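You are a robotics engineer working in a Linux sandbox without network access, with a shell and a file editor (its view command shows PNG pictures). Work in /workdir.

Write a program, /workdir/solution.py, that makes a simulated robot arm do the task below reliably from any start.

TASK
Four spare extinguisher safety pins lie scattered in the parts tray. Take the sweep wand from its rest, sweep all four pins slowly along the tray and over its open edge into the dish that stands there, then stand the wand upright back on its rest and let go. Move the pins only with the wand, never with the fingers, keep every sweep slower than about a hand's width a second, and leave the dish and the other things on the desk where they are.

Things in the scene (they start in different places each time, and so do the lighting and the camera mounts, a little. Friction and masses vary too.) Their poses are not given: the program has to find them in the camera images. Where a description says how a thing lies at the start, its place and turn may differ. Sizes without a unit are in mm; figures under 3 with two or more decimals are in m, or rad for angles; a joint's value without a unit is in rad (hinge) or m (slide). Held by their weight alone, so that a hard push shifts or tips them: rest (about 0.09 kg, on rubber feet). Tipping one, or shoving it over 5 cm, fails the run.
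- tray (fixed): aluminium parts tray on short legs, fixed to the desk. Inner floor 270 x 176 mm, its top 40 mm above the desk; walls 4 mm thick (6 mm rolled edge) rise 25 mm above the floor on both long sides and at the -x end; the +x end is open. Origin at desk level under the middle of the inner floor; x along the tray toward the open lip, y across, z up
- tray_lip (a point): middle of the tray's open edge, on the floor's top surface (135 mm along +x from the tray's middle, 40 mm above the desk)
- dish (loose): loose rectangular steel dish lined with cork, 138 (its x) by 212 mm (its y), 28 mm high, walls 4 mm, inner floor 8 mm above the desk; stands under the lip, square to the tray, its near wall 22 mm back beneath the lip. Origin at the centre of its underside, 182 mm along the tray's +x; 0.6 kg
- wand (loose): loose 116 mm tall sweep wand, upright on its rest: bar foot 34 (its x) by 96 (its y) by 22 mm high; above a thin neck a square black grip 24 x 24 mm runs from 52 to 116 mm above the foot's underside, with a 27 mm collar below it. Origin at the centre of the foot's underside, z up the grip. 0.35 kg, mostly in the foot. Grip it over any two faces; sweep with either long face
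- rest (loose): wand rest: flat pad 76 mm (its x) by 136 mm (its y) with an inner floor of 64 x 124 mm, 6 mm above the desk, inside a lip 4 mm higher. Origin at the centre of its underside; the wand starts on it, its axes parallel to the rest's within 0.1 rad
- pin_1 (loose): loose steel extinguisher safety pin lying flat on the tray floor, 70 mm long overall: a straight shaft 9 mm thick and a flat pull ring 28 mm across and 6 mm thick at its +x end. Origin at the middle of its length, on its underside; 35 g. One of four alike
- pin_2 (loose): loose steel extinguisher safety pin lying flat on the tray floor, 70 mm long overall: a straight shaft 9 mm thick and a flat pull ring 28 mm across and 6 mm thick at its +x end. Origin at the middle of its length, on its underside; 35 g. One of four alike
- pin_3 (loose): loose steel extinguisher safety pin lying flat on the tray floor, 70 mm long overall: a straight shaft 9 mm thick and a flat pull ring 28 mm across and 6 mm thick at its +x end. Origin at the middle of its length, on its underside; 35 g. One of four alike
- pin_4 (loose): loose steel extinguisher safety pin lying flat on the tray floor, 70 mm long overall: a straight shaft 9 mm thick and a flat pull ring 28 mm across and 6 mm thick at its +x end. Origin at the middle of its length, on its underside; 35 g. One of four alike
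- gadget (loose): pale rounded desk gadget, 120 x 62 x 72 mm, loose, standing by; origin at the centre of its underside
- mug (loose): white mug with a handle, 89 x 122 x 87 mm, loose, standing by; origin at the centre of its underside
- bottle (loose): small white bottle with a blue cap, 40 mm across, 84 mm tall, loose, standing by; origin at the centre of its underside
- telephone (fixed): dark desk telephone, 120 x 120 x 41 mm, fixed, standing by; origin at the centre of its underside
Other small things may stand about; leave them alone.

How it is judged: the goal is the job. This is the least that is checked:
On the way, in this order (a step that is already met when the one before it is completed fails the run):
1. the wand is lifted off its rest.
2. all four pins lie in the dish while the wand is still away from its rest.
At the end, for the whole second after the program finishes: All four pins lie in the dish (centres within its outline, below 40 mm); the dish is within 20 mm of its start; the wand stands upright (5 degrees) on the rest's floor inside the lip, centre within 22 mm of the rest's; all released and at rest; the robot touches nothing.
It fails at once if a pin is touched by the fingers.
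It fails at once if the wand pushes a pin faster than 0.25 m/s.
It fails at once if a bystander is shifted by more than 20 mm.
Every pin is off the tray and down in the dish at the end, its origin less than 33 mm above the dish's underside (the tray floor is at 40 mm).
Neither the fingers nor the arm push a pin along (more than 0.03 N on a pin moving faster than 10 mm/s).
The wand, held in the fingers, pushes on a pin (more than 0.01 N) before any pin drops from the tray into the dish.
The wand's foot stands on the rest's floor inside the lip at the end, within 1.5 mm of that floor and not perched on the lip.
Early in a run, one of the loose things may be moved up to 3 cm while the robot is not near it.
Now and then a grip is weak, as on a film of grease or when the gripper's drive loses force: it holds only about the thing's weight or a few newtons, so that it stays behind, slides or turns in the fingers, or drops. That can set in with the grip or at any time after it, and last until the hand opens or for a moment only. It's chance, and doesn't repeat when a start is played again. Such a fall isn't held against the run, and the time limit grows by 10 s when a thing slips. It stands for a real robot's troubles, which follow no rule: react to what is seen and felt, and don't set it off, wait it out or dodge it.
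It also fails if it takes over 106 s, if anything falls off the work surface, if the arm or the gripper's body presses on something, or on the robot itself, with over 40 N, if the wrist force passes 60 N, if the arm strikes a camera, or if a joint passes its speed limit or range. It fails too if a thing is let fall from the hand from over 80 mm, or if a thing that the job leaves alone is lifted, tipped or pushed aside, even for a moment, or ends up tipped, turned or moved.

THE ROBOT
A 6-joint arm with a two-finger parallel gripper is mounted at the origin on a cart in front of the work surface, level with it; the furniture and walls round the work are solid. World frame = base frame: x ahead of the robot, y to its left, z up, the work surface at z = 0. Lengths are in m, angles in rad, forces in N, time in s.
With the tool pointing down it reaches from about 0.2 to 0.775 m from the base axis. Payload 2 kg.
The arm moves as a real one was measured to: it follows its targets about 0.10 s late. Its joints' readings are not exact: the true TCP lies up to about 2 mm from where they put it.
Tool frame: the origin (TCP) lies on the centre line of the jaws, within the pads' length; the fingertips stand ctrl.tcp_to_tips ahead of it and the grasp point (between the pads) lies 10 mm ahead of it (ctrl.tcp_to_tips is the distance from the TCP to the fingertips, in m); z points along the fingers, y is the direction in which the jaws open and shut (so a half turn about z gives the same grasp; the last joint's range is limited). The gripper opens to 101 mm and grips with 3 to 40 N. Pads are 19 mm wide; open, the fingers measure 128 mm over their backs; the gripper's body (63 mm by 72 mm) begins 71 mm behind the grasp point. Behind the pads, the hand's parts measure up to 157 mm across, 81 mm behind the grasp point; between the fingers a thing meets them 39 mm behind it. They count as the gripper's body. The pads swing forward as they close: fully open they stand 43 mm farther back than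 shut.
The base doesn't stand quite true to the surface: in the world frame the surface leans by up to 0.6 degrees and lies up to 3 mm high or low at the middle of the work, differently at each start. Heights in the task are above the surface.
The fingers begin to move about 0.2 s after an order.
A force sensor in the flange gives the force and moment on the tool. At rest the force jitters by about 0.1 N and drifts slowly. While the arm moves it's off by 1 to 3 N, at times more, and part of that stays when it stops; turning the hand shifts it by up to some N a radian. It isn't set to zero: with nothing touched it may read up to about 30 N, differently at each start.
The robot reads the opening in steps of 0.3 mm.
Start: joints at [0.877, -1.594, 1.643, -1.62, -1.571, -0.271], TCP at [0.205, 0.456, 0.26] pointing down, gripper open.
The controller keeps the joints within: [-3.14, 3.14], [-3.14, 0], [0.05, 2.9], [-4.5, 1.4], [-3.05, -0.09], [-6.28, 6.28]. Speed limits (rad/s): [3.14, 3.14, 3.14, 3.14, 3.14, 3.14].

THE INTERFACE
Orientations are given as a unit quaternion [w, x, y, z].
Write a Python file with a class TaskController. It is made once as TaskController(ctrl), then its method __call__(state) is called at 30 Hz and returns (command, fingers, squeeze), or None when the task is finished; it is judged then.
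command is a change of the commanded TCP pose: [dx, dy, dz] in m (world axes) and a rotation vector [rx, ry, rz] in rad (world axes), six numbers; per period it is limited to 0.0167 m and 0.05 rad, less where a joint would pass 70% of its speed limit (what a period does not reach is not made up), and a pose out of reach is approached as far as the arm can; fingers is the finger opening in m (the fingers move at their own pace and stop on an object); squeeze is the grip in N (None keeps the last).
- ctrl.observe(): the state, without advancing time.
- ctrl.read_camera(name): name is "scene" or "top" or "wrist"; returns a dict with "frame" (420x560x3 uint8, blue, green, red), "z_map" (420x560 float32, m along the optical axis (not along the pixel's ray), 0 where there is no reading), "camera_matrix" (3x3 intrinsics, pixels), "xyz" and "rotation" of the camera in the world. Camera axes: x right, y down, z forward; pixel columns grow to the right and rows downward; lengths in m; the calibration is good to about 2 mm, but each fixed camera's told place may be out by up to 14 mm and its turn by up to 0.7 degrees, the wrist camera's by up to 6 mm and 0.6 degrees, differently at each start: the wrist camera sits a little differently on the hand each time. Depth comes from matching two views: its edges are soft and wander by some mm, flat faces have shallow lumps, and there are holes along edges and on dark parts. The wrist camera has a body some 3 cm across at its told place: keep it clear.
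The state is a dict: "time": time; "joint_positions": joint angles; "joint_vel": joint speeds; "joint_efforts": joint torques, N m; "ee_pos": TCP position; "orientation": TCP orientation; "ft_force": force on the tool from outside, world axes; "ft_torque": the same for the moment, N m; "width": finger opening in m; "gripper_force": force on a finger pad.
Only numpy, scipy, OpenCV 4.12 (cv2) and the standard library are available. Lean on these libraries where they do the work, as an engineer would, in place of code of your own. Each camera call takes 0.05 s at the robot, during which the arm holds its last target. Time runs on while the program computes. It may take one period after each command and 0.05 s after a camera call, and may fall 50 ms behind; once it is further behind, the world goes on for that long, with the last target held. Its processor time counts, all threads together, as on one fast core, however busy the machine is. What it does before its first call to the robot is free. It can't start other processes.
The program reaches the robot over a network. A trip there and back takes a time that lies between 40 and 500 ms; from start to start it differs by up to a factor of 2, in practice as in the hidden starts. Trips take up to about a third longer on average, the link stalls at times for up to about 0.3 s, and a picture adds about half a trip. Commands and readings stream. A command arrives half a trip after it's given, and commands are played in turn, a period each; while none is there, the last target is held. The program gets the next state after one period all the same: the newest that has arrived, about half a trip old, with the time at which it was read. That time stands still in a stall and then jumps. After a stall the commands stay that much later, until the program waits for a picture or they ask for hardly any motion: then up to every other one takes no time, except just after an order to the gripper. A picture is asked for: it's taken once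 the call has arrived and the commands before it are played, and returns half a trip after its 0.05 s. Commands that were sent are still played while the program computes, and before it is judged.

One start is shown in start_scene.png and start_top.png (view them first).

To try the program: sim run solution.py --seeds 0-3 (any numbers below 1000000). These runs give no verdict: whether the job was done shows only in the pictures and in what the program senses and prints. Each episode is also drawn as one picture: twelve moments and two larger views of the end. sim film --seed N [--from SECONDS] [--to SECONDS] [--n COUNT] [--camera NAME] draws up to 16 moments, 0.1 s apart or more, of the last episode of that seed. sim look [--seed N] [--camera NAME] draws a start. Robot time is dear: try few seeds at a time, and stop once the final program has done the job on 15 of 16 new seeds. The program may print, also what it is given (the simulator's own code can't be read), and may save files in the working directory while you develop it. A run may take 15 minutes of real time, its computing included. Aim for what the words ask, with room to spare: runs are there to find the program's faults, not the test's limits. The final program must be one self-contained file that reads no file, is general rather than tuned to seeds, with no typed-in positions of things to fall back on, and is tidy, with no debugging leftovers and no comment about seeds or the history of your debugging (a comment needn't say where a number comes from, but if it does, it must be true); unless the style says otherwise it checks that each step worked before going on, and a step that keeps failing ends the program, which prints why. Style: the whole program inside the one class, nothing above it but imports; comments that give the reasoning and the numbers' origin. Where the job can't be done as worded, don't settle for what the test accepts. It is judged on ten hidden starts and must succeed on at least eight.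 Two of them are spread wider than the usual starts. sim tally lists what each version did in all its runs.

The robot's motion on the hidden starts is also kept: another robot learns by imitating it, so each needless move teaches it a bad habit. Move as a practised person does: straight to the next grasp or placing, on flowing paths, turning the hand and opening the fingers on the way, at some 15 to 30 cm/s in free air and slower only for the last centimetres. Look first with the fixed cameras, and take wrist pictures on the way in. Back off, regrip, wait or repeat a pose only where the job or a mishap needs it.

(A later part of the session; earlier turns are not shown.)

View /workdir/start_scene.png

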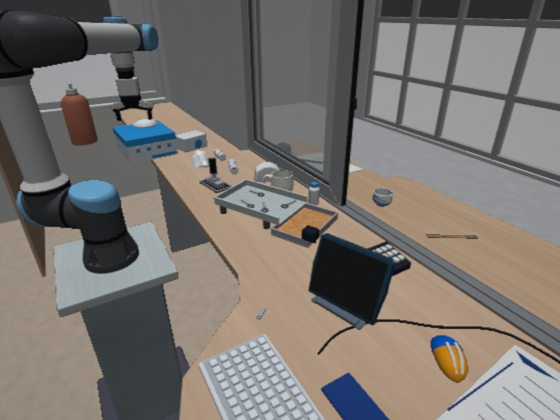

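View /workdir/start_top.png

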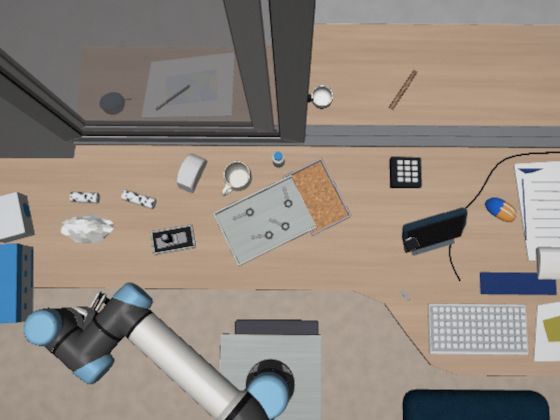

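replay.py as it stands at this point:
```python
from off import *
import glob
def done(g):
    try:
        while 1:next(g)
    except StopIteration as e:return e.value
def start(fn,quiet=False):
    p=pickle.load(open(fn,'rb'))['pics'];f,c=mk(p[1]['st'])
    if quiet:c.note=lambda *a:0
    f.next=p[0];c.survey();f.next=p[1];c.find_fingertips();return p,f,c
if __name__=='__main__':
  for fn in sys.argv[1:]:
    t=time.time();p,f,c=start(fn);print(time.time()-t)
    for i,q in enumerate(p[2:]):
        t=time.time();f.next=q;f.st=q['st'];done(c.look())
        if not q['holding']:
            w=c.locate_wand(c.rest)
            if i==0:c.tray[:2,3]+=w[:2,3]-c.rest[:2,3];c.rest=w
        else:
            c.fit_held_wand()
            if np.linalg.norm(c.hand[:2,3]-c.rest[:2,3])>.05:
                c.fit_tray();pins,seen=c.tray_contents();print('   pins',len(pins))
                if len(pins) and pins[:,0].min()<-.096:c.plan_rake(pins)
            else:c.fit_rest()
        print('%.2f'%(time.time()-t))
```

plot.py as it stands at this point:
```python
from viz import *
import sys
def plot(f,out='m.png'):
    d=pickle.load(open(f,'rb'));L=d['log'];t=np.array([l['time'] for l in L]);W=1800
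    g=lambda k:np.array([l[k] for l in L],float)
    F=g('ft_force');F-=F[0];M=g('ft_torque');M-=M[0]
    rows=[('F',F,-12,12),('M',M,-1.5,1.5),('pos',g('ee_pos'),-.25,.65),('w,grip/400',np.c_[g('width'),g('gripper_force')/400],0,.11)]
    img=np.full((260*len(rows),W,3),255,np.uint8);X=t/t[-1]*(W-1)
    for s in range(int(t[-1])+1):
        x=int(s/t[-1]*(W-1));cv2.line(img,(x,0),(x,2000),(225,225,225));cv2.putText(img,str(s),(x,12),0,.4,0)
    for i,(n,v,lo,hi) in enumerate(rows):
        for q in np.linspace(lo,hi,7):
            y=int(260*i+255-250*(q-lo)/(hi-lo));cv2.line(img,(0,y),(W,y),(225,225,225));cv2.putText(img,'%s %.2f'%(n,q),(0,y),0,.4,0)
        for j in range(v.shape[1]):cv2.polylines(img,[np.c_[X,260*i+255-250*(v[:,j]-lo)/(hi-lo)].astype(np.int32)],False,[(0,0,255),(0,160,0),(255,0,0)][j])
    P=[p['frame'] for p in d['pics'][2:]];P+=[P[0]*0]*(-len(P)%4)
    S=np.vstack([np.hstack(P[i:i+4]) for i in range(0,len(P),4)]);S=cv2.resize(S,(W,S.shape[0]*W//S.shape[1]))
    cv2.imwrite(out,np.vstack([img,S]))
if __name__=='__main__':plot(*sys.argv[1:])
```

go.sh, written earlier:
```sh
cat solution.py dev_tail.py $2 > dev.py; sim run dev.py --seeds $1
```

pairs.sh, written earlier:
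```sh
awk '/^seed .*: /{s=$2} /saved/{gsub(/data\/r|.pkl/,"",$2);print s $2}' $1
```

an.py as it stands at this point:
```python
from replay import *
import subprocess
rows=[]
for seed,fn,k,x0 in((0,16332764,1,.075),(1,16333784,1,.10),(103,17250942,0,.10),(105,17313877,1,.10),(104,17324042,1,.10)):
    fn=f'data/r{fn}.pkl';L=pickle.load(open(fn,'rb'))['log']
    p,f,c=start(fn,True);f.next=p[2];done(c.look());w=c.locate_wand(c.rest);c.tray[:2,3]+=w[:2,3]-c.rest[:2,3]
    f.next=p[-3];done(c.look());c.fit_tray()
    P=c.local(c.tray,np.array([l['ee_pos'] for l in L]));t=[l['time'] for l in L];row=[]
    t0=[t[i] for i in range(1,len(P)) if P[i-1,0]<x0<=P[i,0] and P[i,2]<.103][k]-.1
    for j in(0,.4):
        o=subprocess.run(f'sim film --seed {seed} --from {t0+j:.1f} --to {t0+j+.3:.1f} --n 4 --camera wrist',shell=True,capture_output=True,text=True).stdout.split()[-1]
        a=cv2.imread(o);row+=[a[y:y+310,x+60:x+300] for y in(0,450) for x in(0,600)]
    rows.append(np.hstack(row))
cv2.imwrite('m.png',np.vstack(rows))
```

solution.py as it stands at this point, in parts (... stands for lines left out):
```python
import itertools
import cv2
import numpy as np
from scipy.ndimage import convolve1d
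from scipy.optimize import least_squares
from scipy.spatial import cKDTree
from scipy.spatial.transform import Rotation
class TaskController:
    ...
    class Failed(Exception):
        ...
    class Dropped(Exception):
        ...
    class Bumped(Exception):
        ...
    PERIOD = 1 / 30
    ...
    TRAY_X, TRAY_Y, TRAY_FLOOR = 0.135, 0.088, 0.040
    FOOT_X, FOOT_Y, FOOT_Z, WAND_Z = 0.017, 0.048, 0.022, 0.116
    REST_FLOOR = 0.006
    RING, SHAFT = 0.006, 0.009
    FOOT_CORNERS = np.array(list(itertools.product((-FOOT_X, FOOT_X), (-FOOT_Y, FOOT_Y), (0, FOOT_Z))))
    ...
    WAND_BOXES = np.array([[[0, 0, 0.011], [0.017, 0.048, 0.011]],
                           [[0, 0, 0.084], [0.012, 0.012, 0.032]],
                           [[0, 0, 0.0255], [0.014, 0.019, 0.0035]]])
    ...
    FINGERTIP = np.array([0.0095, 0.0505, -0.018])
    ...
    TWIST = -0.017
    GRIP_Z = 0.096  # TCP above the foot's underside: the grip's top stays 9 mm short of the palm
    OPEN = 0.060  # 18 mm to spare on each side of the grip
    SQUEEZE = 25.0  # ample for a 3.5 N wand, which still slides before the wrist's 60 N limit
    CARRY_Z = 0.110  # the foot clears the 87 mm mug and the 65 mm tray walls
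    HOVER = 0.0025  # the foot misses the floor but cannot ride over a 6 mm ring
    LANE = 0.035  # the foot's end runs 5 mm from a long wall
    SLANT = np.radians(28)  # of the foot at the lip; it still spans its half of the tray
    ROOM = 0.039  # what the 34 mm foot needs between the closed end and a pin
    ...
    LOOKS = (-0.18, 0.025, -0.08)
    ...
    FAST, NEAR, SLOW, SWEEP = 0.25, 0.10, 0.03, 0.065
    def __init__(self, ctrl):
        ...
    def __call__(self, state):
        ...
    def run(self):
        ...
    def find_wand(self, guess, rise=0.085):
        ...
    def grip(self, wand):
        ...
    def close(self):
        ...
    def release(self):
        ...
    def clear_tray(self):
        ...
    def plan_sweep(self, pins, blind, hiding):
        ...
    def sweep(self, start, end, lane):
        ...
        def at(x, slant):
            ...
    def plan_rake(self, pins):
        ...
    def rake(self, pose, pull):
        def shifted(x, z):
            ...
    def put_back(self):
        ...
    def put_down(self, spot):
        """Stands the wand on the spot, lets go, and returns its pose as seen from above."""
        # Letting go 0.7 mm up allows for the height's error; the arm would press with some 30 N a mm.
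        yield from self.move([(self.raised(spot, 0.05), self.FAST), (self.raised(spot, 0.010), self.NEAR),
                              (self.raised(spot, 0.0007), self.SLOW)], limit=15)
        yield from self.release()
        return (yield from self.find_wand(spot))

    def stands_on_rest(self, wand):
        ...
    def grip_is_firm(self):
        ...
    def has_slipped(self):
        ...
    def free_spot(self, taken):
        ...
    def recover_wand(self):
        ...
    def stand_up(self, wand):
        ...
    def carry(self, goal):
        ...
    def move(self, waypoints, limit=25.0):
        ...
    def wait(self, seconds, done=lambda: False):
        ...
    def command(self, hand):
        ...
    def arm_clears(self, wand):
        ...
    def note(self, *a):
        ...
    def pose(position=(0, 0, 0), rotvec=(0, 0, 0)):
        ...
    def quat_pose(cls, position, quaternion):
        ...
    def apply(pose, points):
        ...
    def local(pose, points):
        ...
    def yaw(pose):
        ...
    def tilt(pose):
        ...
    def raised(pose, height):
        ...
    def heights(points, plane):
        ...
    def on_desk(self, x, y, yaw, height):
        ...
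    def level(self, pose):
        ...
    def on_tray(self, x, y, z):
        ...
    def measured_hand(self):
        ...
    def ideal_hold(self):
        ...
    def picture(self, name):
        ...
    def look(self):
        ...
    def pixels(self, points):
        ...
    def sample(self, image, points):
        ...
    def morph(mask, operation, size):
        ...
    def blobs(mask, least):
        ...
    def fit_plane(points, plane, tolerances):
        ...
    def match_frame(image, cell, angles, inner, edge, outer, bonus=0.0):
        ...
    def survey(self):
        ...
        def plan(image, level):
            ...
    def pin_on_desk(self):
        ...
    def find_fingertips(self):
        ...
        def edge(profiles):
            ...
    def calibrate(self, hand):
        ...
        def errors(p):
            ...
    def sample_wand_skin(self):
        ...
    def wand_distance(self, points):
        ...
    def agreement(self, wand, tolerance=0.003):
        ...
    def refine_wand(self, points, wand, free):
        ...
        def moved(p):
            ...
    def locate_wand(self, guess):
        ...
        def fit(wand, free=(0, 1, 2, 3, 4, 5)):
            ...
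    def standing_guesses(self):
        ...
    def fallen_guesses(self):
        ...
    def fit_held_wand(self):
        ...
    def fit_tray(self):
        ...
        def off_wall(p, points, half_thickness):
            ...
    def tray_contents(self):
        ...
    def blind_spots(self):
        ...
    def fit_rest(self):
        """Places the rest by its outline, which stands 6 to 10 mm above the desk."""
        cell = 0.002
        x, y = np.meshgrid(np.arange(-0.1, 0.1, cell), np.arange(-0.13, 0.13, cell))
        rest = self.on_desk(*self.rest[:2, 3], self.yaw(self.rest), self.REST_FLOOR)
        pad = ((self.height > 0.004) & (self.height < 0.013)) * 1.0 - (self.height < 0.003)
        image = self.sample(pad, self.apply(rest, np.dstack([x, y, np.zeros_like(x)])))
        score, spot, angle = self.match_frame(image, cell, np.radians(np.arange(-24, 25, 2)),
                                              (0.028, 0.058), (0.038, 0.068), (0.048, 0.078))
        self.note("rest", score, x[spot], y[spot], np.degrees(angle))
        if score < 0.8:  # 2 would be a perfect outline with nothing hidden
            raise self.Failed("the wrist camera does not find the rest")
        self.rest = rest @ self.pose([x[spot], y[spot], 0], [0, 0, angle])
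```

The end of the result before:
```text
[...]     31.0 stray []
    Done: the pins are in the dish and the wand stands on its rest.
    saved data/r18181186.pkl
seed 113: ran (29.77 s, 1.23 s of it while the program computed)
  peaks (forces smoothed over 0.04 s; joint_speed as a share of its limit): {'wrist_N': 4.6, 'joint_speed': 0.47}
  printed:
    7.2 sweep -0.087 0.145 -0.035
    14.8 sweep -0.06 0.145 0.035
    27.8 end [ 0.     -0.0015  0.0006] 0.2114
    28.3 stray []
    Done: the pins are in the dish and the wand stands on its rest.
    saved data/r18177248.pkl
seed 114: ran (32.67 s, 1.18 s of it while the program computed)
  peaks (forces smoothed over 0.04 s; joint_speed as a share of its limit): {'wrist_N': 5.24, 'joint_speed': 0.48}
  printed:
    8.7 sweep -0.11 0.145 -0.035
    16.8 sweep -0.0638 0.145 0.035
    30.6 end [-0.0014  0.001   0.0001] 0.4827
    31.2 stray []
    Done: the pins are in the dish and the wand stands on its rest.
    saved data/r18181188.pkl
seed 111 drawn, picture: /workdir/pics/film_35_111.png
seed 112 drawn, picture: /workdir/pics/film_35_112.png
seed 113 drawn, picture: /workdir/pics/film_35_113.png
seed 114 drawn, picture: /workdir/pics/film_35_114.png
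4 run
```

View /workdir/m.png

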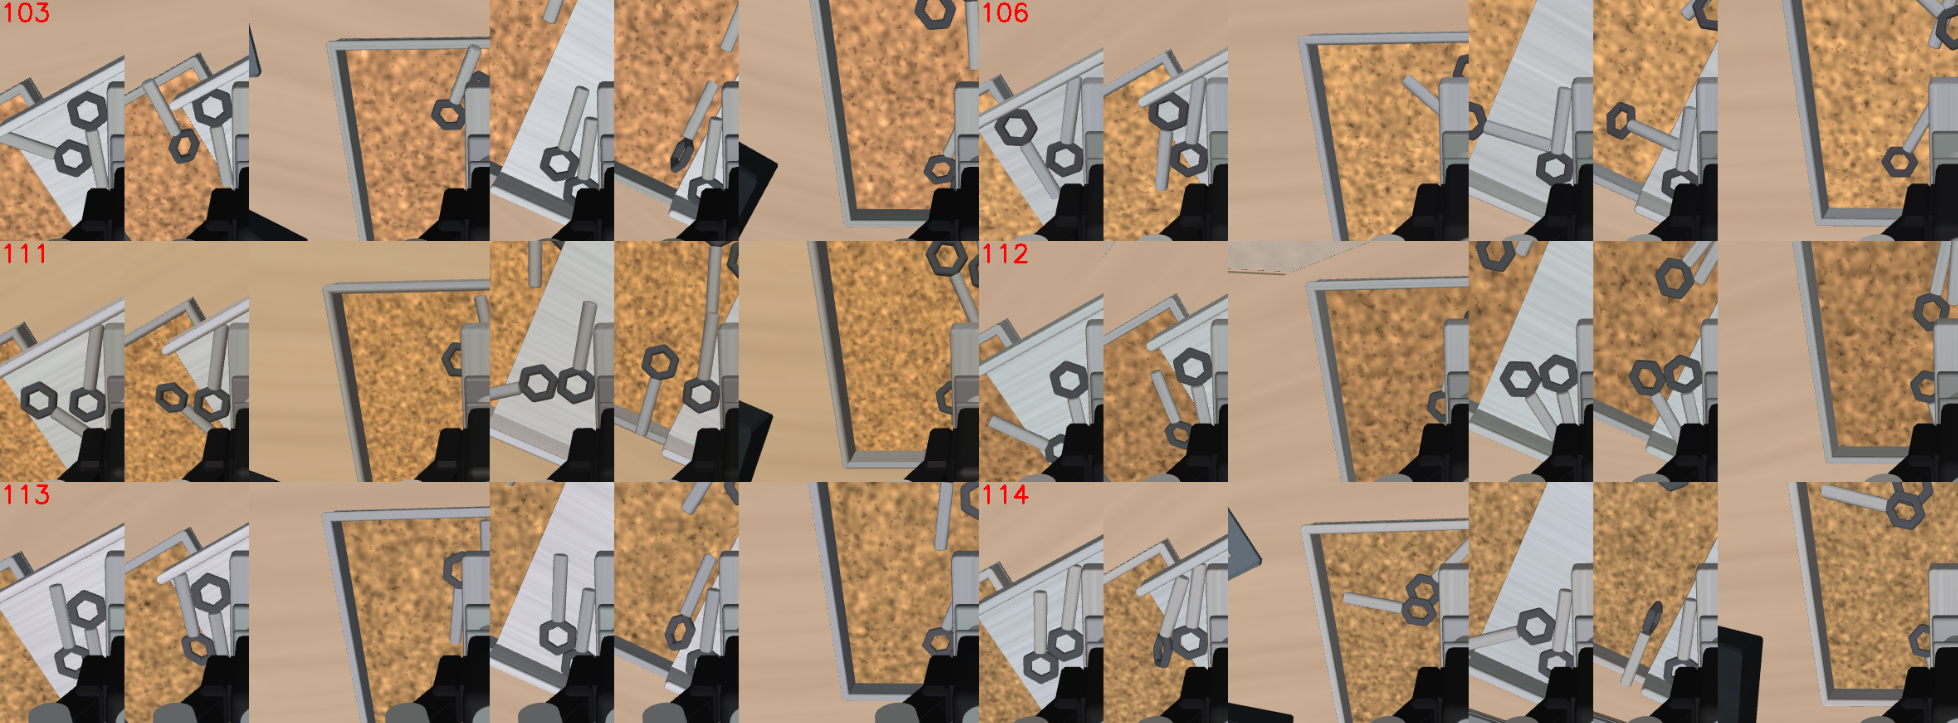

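```bash
cd /workdir; cat > dish.py <<'E'
from replay import *
I=[]
for a in sys.argv[1:]:
    seed,fn=a.split(':');fn=f'data/r{fn}.pkl'
    p,f,c=start(fn,True)
    if len(p)<7:continue
    f.next=p[2];done(c.look());w=c.locate_wand(c.rest);c.tray[:2,3]+=w[:2,3]-c.rest[:2,3]
    f.next=p[-4];done(c.look());c.fit_tray()
    x,y,z=np.moveaxis(c.local(c.tray,c.points),-1,0)
    reg=(x>.142)&(x<.24)&(abs(y)<.10)
    a=cv2.resize(c.frame[:290,:200],None,fx=1.6,fy=1.6);cv2.putText(a,f'{seed} top {np.percentile(z[reg],99.8)*1e3+40:.0f}',(0,455),0,.8,(255,0,0),2);I.append(a)
I+=[I[0]*0]*(-len(I)%6)
cv2.imwrite('m.png',np.vstack([np.hstack(I[i:i+6]) for i in range(0,len(I),6)]))
E
python3 dish.py $(sh pairs.sh log1); python3 plot.py data/r18181697.pkl m2.png
```

View /workdir/m.png

View /workdir/m2.png

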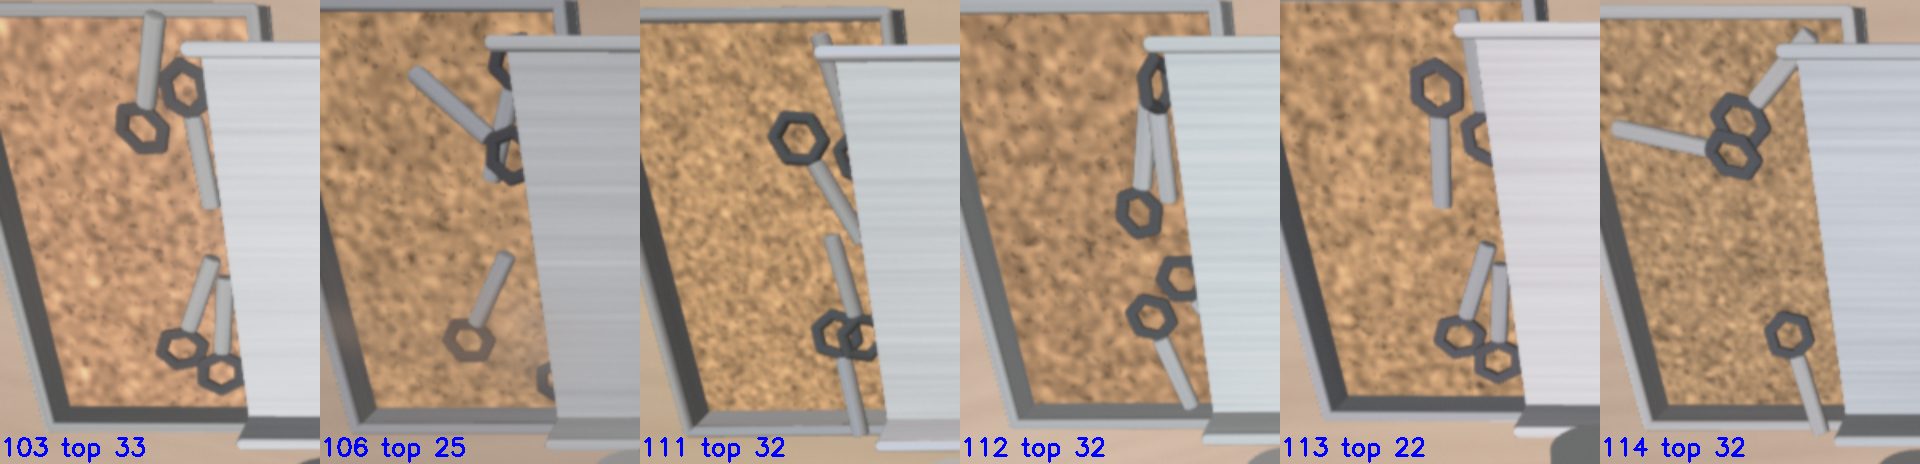

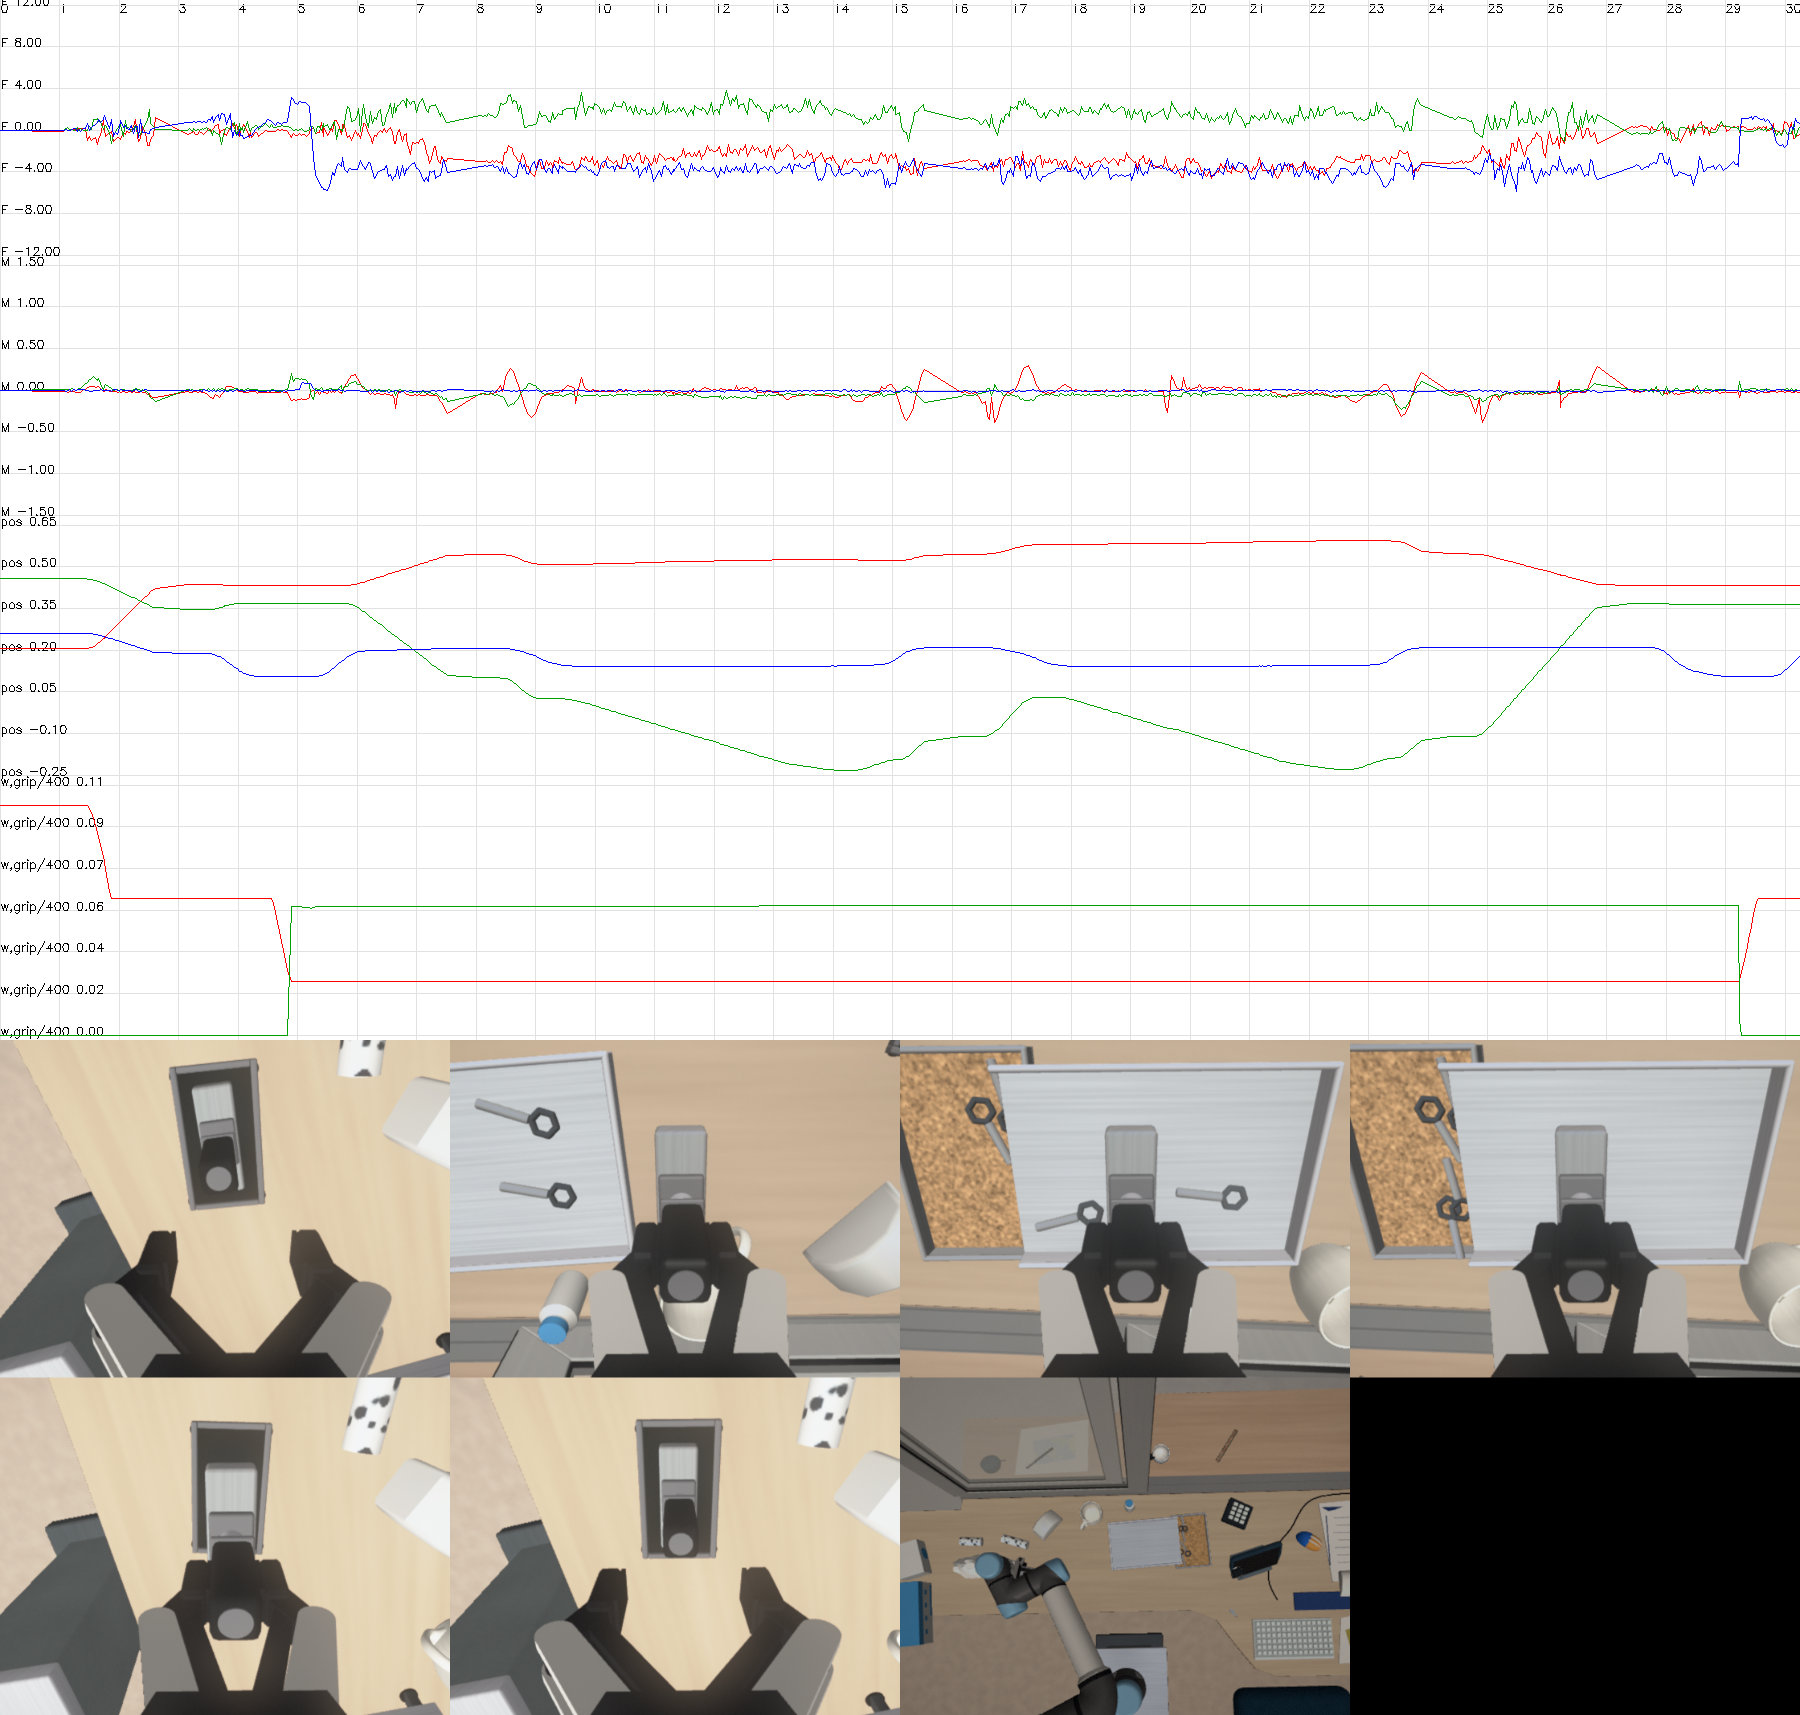

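```bash
cd /workdir; python3 - <<'E'
s=open('solution.py').read()
s=s.replace('''        rest = self.on_desk(*self.rest[:2, 3], self.yaw(self.rest), self.REST_FLOOR)
        pad''','''        rest = self.level(self.rest)  # keeps the height at which the wand first stood
        pad''')
s=s.replace('''        # Letting go 0.7 mm up allows for the height's error; the arm would press with some 30 N a mm.''','''        # Letting go 0.5 mm up allows for the height's error; the arm would press with some 30 N a mm.''').replace("self.raised(spot, 0.0007)","self.raised(spot, 0.0005)")
open('solution.py','w').write(s)
E
sim film --seed 114 --from 32.4 --to 32.4 --n 1 --camera scene; python3 -c "
import cv2,glob,os
a=cv2.imread(max(glob.glob('pics/part*114.png'),key=os.path.getmtime));cv2.imwrite('m.png',cv2.resize(a[190:300,240:400],None,fx=7,fy=7,interpolation=cv2.INTER_CUBIC))"
rm -f lock*; echo "[(36,12,.028,25),(44,12,.028,25),(40,12,.028,25)]" > scen.txt; sh go.sh 115-117 t_drop.py | grep -v pins | tee log2
```

View /workdir/m.png

```text
picture: /workdir/pics/part_65_114.png
seed 115: ran (39.84 s, 1.84 s of it while the program computed)
  peaks (forces smoothed over 0.04 s; joint_speed as a share of its limit): {'wrist_N': 5.14, 'joint_speed': 0.46}
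  printed:
    scenario (36, 12, 0.028, 25)
    3.0 wand [0.4159 0.2569 0.0049] 2.7304 0.0068 0.1791 [0.6198]
    Mishap: the wand has slipped from the fingers; looking for it.
    6.7 wand [0.416  0.2573 0.005 ] 2.7212 0.0067 0.1481 [0.7064]
    11.8 in hand [ 1.021  -0.4979] 0.2053 0.7647 0.7647 22.4985
    11.8 rake 3.0028 0.0374 (26, 0, 0) [-0.1071  0.0175  0.0095]
    16.4 in hand [ 1.2693 -0.4123] 0.4063 0.7432 0.7432 22.6564
    16.4 sweep -0.1054 0.145 -0.035
    24.1 in hand [ 1.2707 -0.3972] 0.4368 0.7305 0.7305 22.7309
    24.1 sweep -0.0857 0.145 0.035
    31.9 in hand [ 0.9547 -0.5064] 0.2672 0.7252 0.7252 22.7683
    34.7 in hand [ 1.5325 -0.3256] 0.5547 0.7013 0.7013 22.7672
    34.7 rest 1.3998733 0.004 -0.002 2.0
    37.9 wand [0.413  0.2603 0.0049] 2.7502 0.0063 0.2435 [0.6456]
    37.9 rest 1.6604446 0.0 0.002 -2.0
    37.9 end [ 0.0001 -0.0019 -0.    ] 0.2435
    38.3 stray []
    saved data/r18364176.pkl
seed 116: ran (42.23 s, 1.92 s of it while the program computed)
  peaks (forces smoothed over 0.04 s; joint_speed as a share of its limit): {'wrist_N': 5.01, 'joint_speed': 0.42}
  printed:
    scenario (44, 12, 0.028, 25)
    2.5 wand [0.343  0.4306 0.0094] 0.0163 0.0064 0.2798 [0.6948]
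    inject 5.7583
    7.4 in hand [  3.6915 -11.662 ] 0.8921 -0.927 -0.9527 0.0
    Mishap: the wrist camera shows no wand in the fingers; looking for it.
    9.3 wand [0.5109 0.2641 0.0034] 0.9073 0.0 0.2189 [ 0.6676 -0.3036]
    13.3 in hand [ 0.006  -0.4407] 0.0516 0.7489 0.7489 23.7993
    13.3 rake 2.7147 0.0588 (26, 0, 0) [-0.1071  0.0262  0.0125]
    18.6 in hand [-0.1268 -0.6451] 0.1397 0.7201 0.7201 23.8105
    18.6 sweep -0.0952 0.145 -0.035
    26.3 in hand [-0.0969 -0.702 ] 0.1211 0.809 0.809 23.3767
    26.3 sweep -0.057 0.145 0.035
    33.6 in hand [-0.0398 -0.6178] 0.1158 0.7309 0.7309 23.3791
    36.8 in hand [-0.2471 -0.7249] 0.1619 0.6894 0.6894 23.3759
    36.8 rest 1.4379288 -0.002 0.006 -2.0
    40.0 wand [0.3451 0.424  0.0094] 3.1317 0.0063 0.2626 [0.5862]
    40.0 rest 1.7047696 0.0 0.002 -2.0
    40.0 end [-0.     -0.0013  0.    ] 0.2626
    40.8 stray []
    saved data/r18352193.pkl
seed 117: ran (48.26 s, 1.54 s of it while the program computed)
  peaks (forces smoothed over 0.04 s; joint_speed as a share of its limit): {'wrist_N': 4.39, 'joint_speed': 0.49}
  printed:
    scenario (40, 12, 0.028, 25)
    2.5 wand [0.3657 0.4069 0.0106] 2.8453 0.0064 0.2371 [0.6392]
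    inject 5.7083
    Mishap: the wand has slipped from the fingers; looking for it.
    8.6 wand [0.4202 0.2046 0.0204] -2.3138 0.0179 93.4195 [0.6232 0.6715 0.6436 0.6715 0.6436]
    8.6 stand up 93.4195 0.098 -0.0035
    Mishap: the wand had fallen over and has been stood up; looking for it.
    17.9 wand [0.4623 0.2373 0.0026] 0.6313 -0.0 0.3966 [0.6739]
    24.6 in hand [-1.0525 -0.0619] 0.069 0.6541 0.6541 23.3361
    24.6 sweep -0.115 0.145 -0.035
    32.6 in hand [-1.1237 -0.1694] 0.1203 0.6954 0.6954 23.261
    32.6 sweep -0.057 0.145 0.035
    39.7 in hand [-0.8241 -0.1766] 0.0562 0.6701 0.6701 23.2657
    42.9 in hand [-1.1008 -0.262 ] 0.0161 0.8231 0.8231 23.2634
    42.9 rest 1.378349 0.004 -0.002 -2.0
    46.2 wand [0.3624 0.4091 0.0104] 2.8224 0.0065 0.3975 [0.6186]
    46.2 rest 1.6994872 0.0 0.002 -2.0
    46.2 end [-0.0002 -0.0011 -0.0002] 0.3975
    46.8 stray []
    saved data/r18361511.pkl
seed 115 drawn, picture: /workdir/pics/film_38_115.png
seed 116 drawn, picture: /workdir/pics/film_38_116.png
seed 117 drawn, picture: /workdir/pics/film_38_117.png
3 run
```

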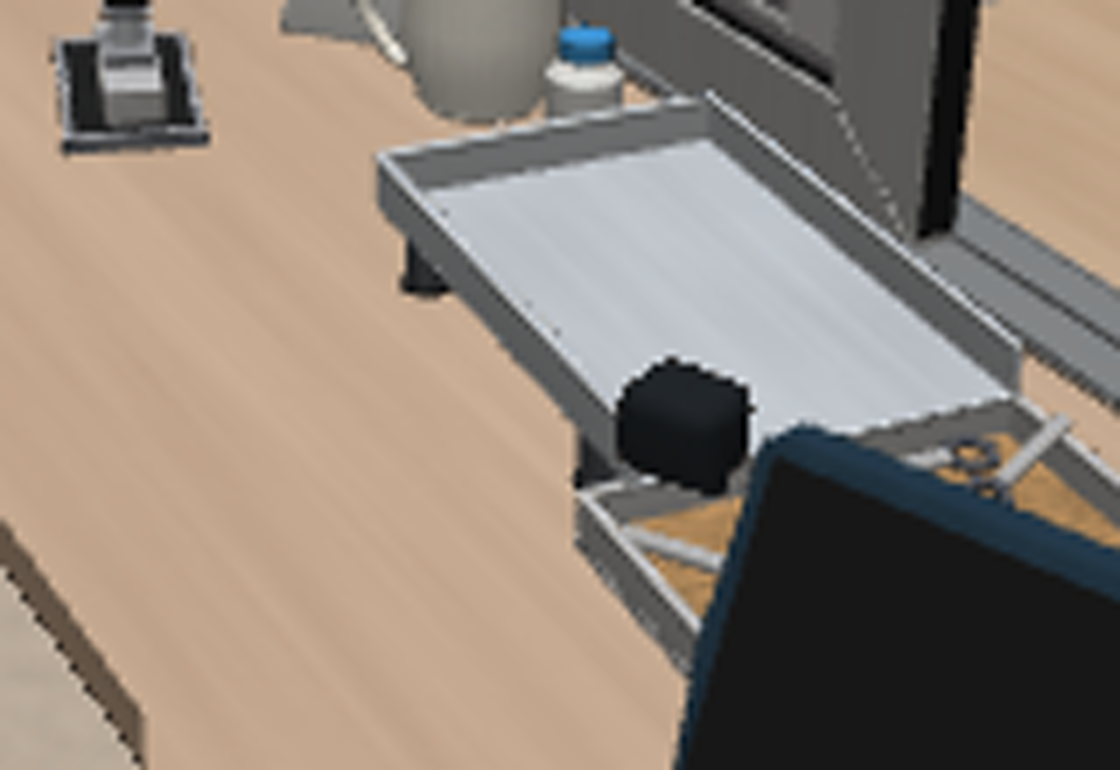

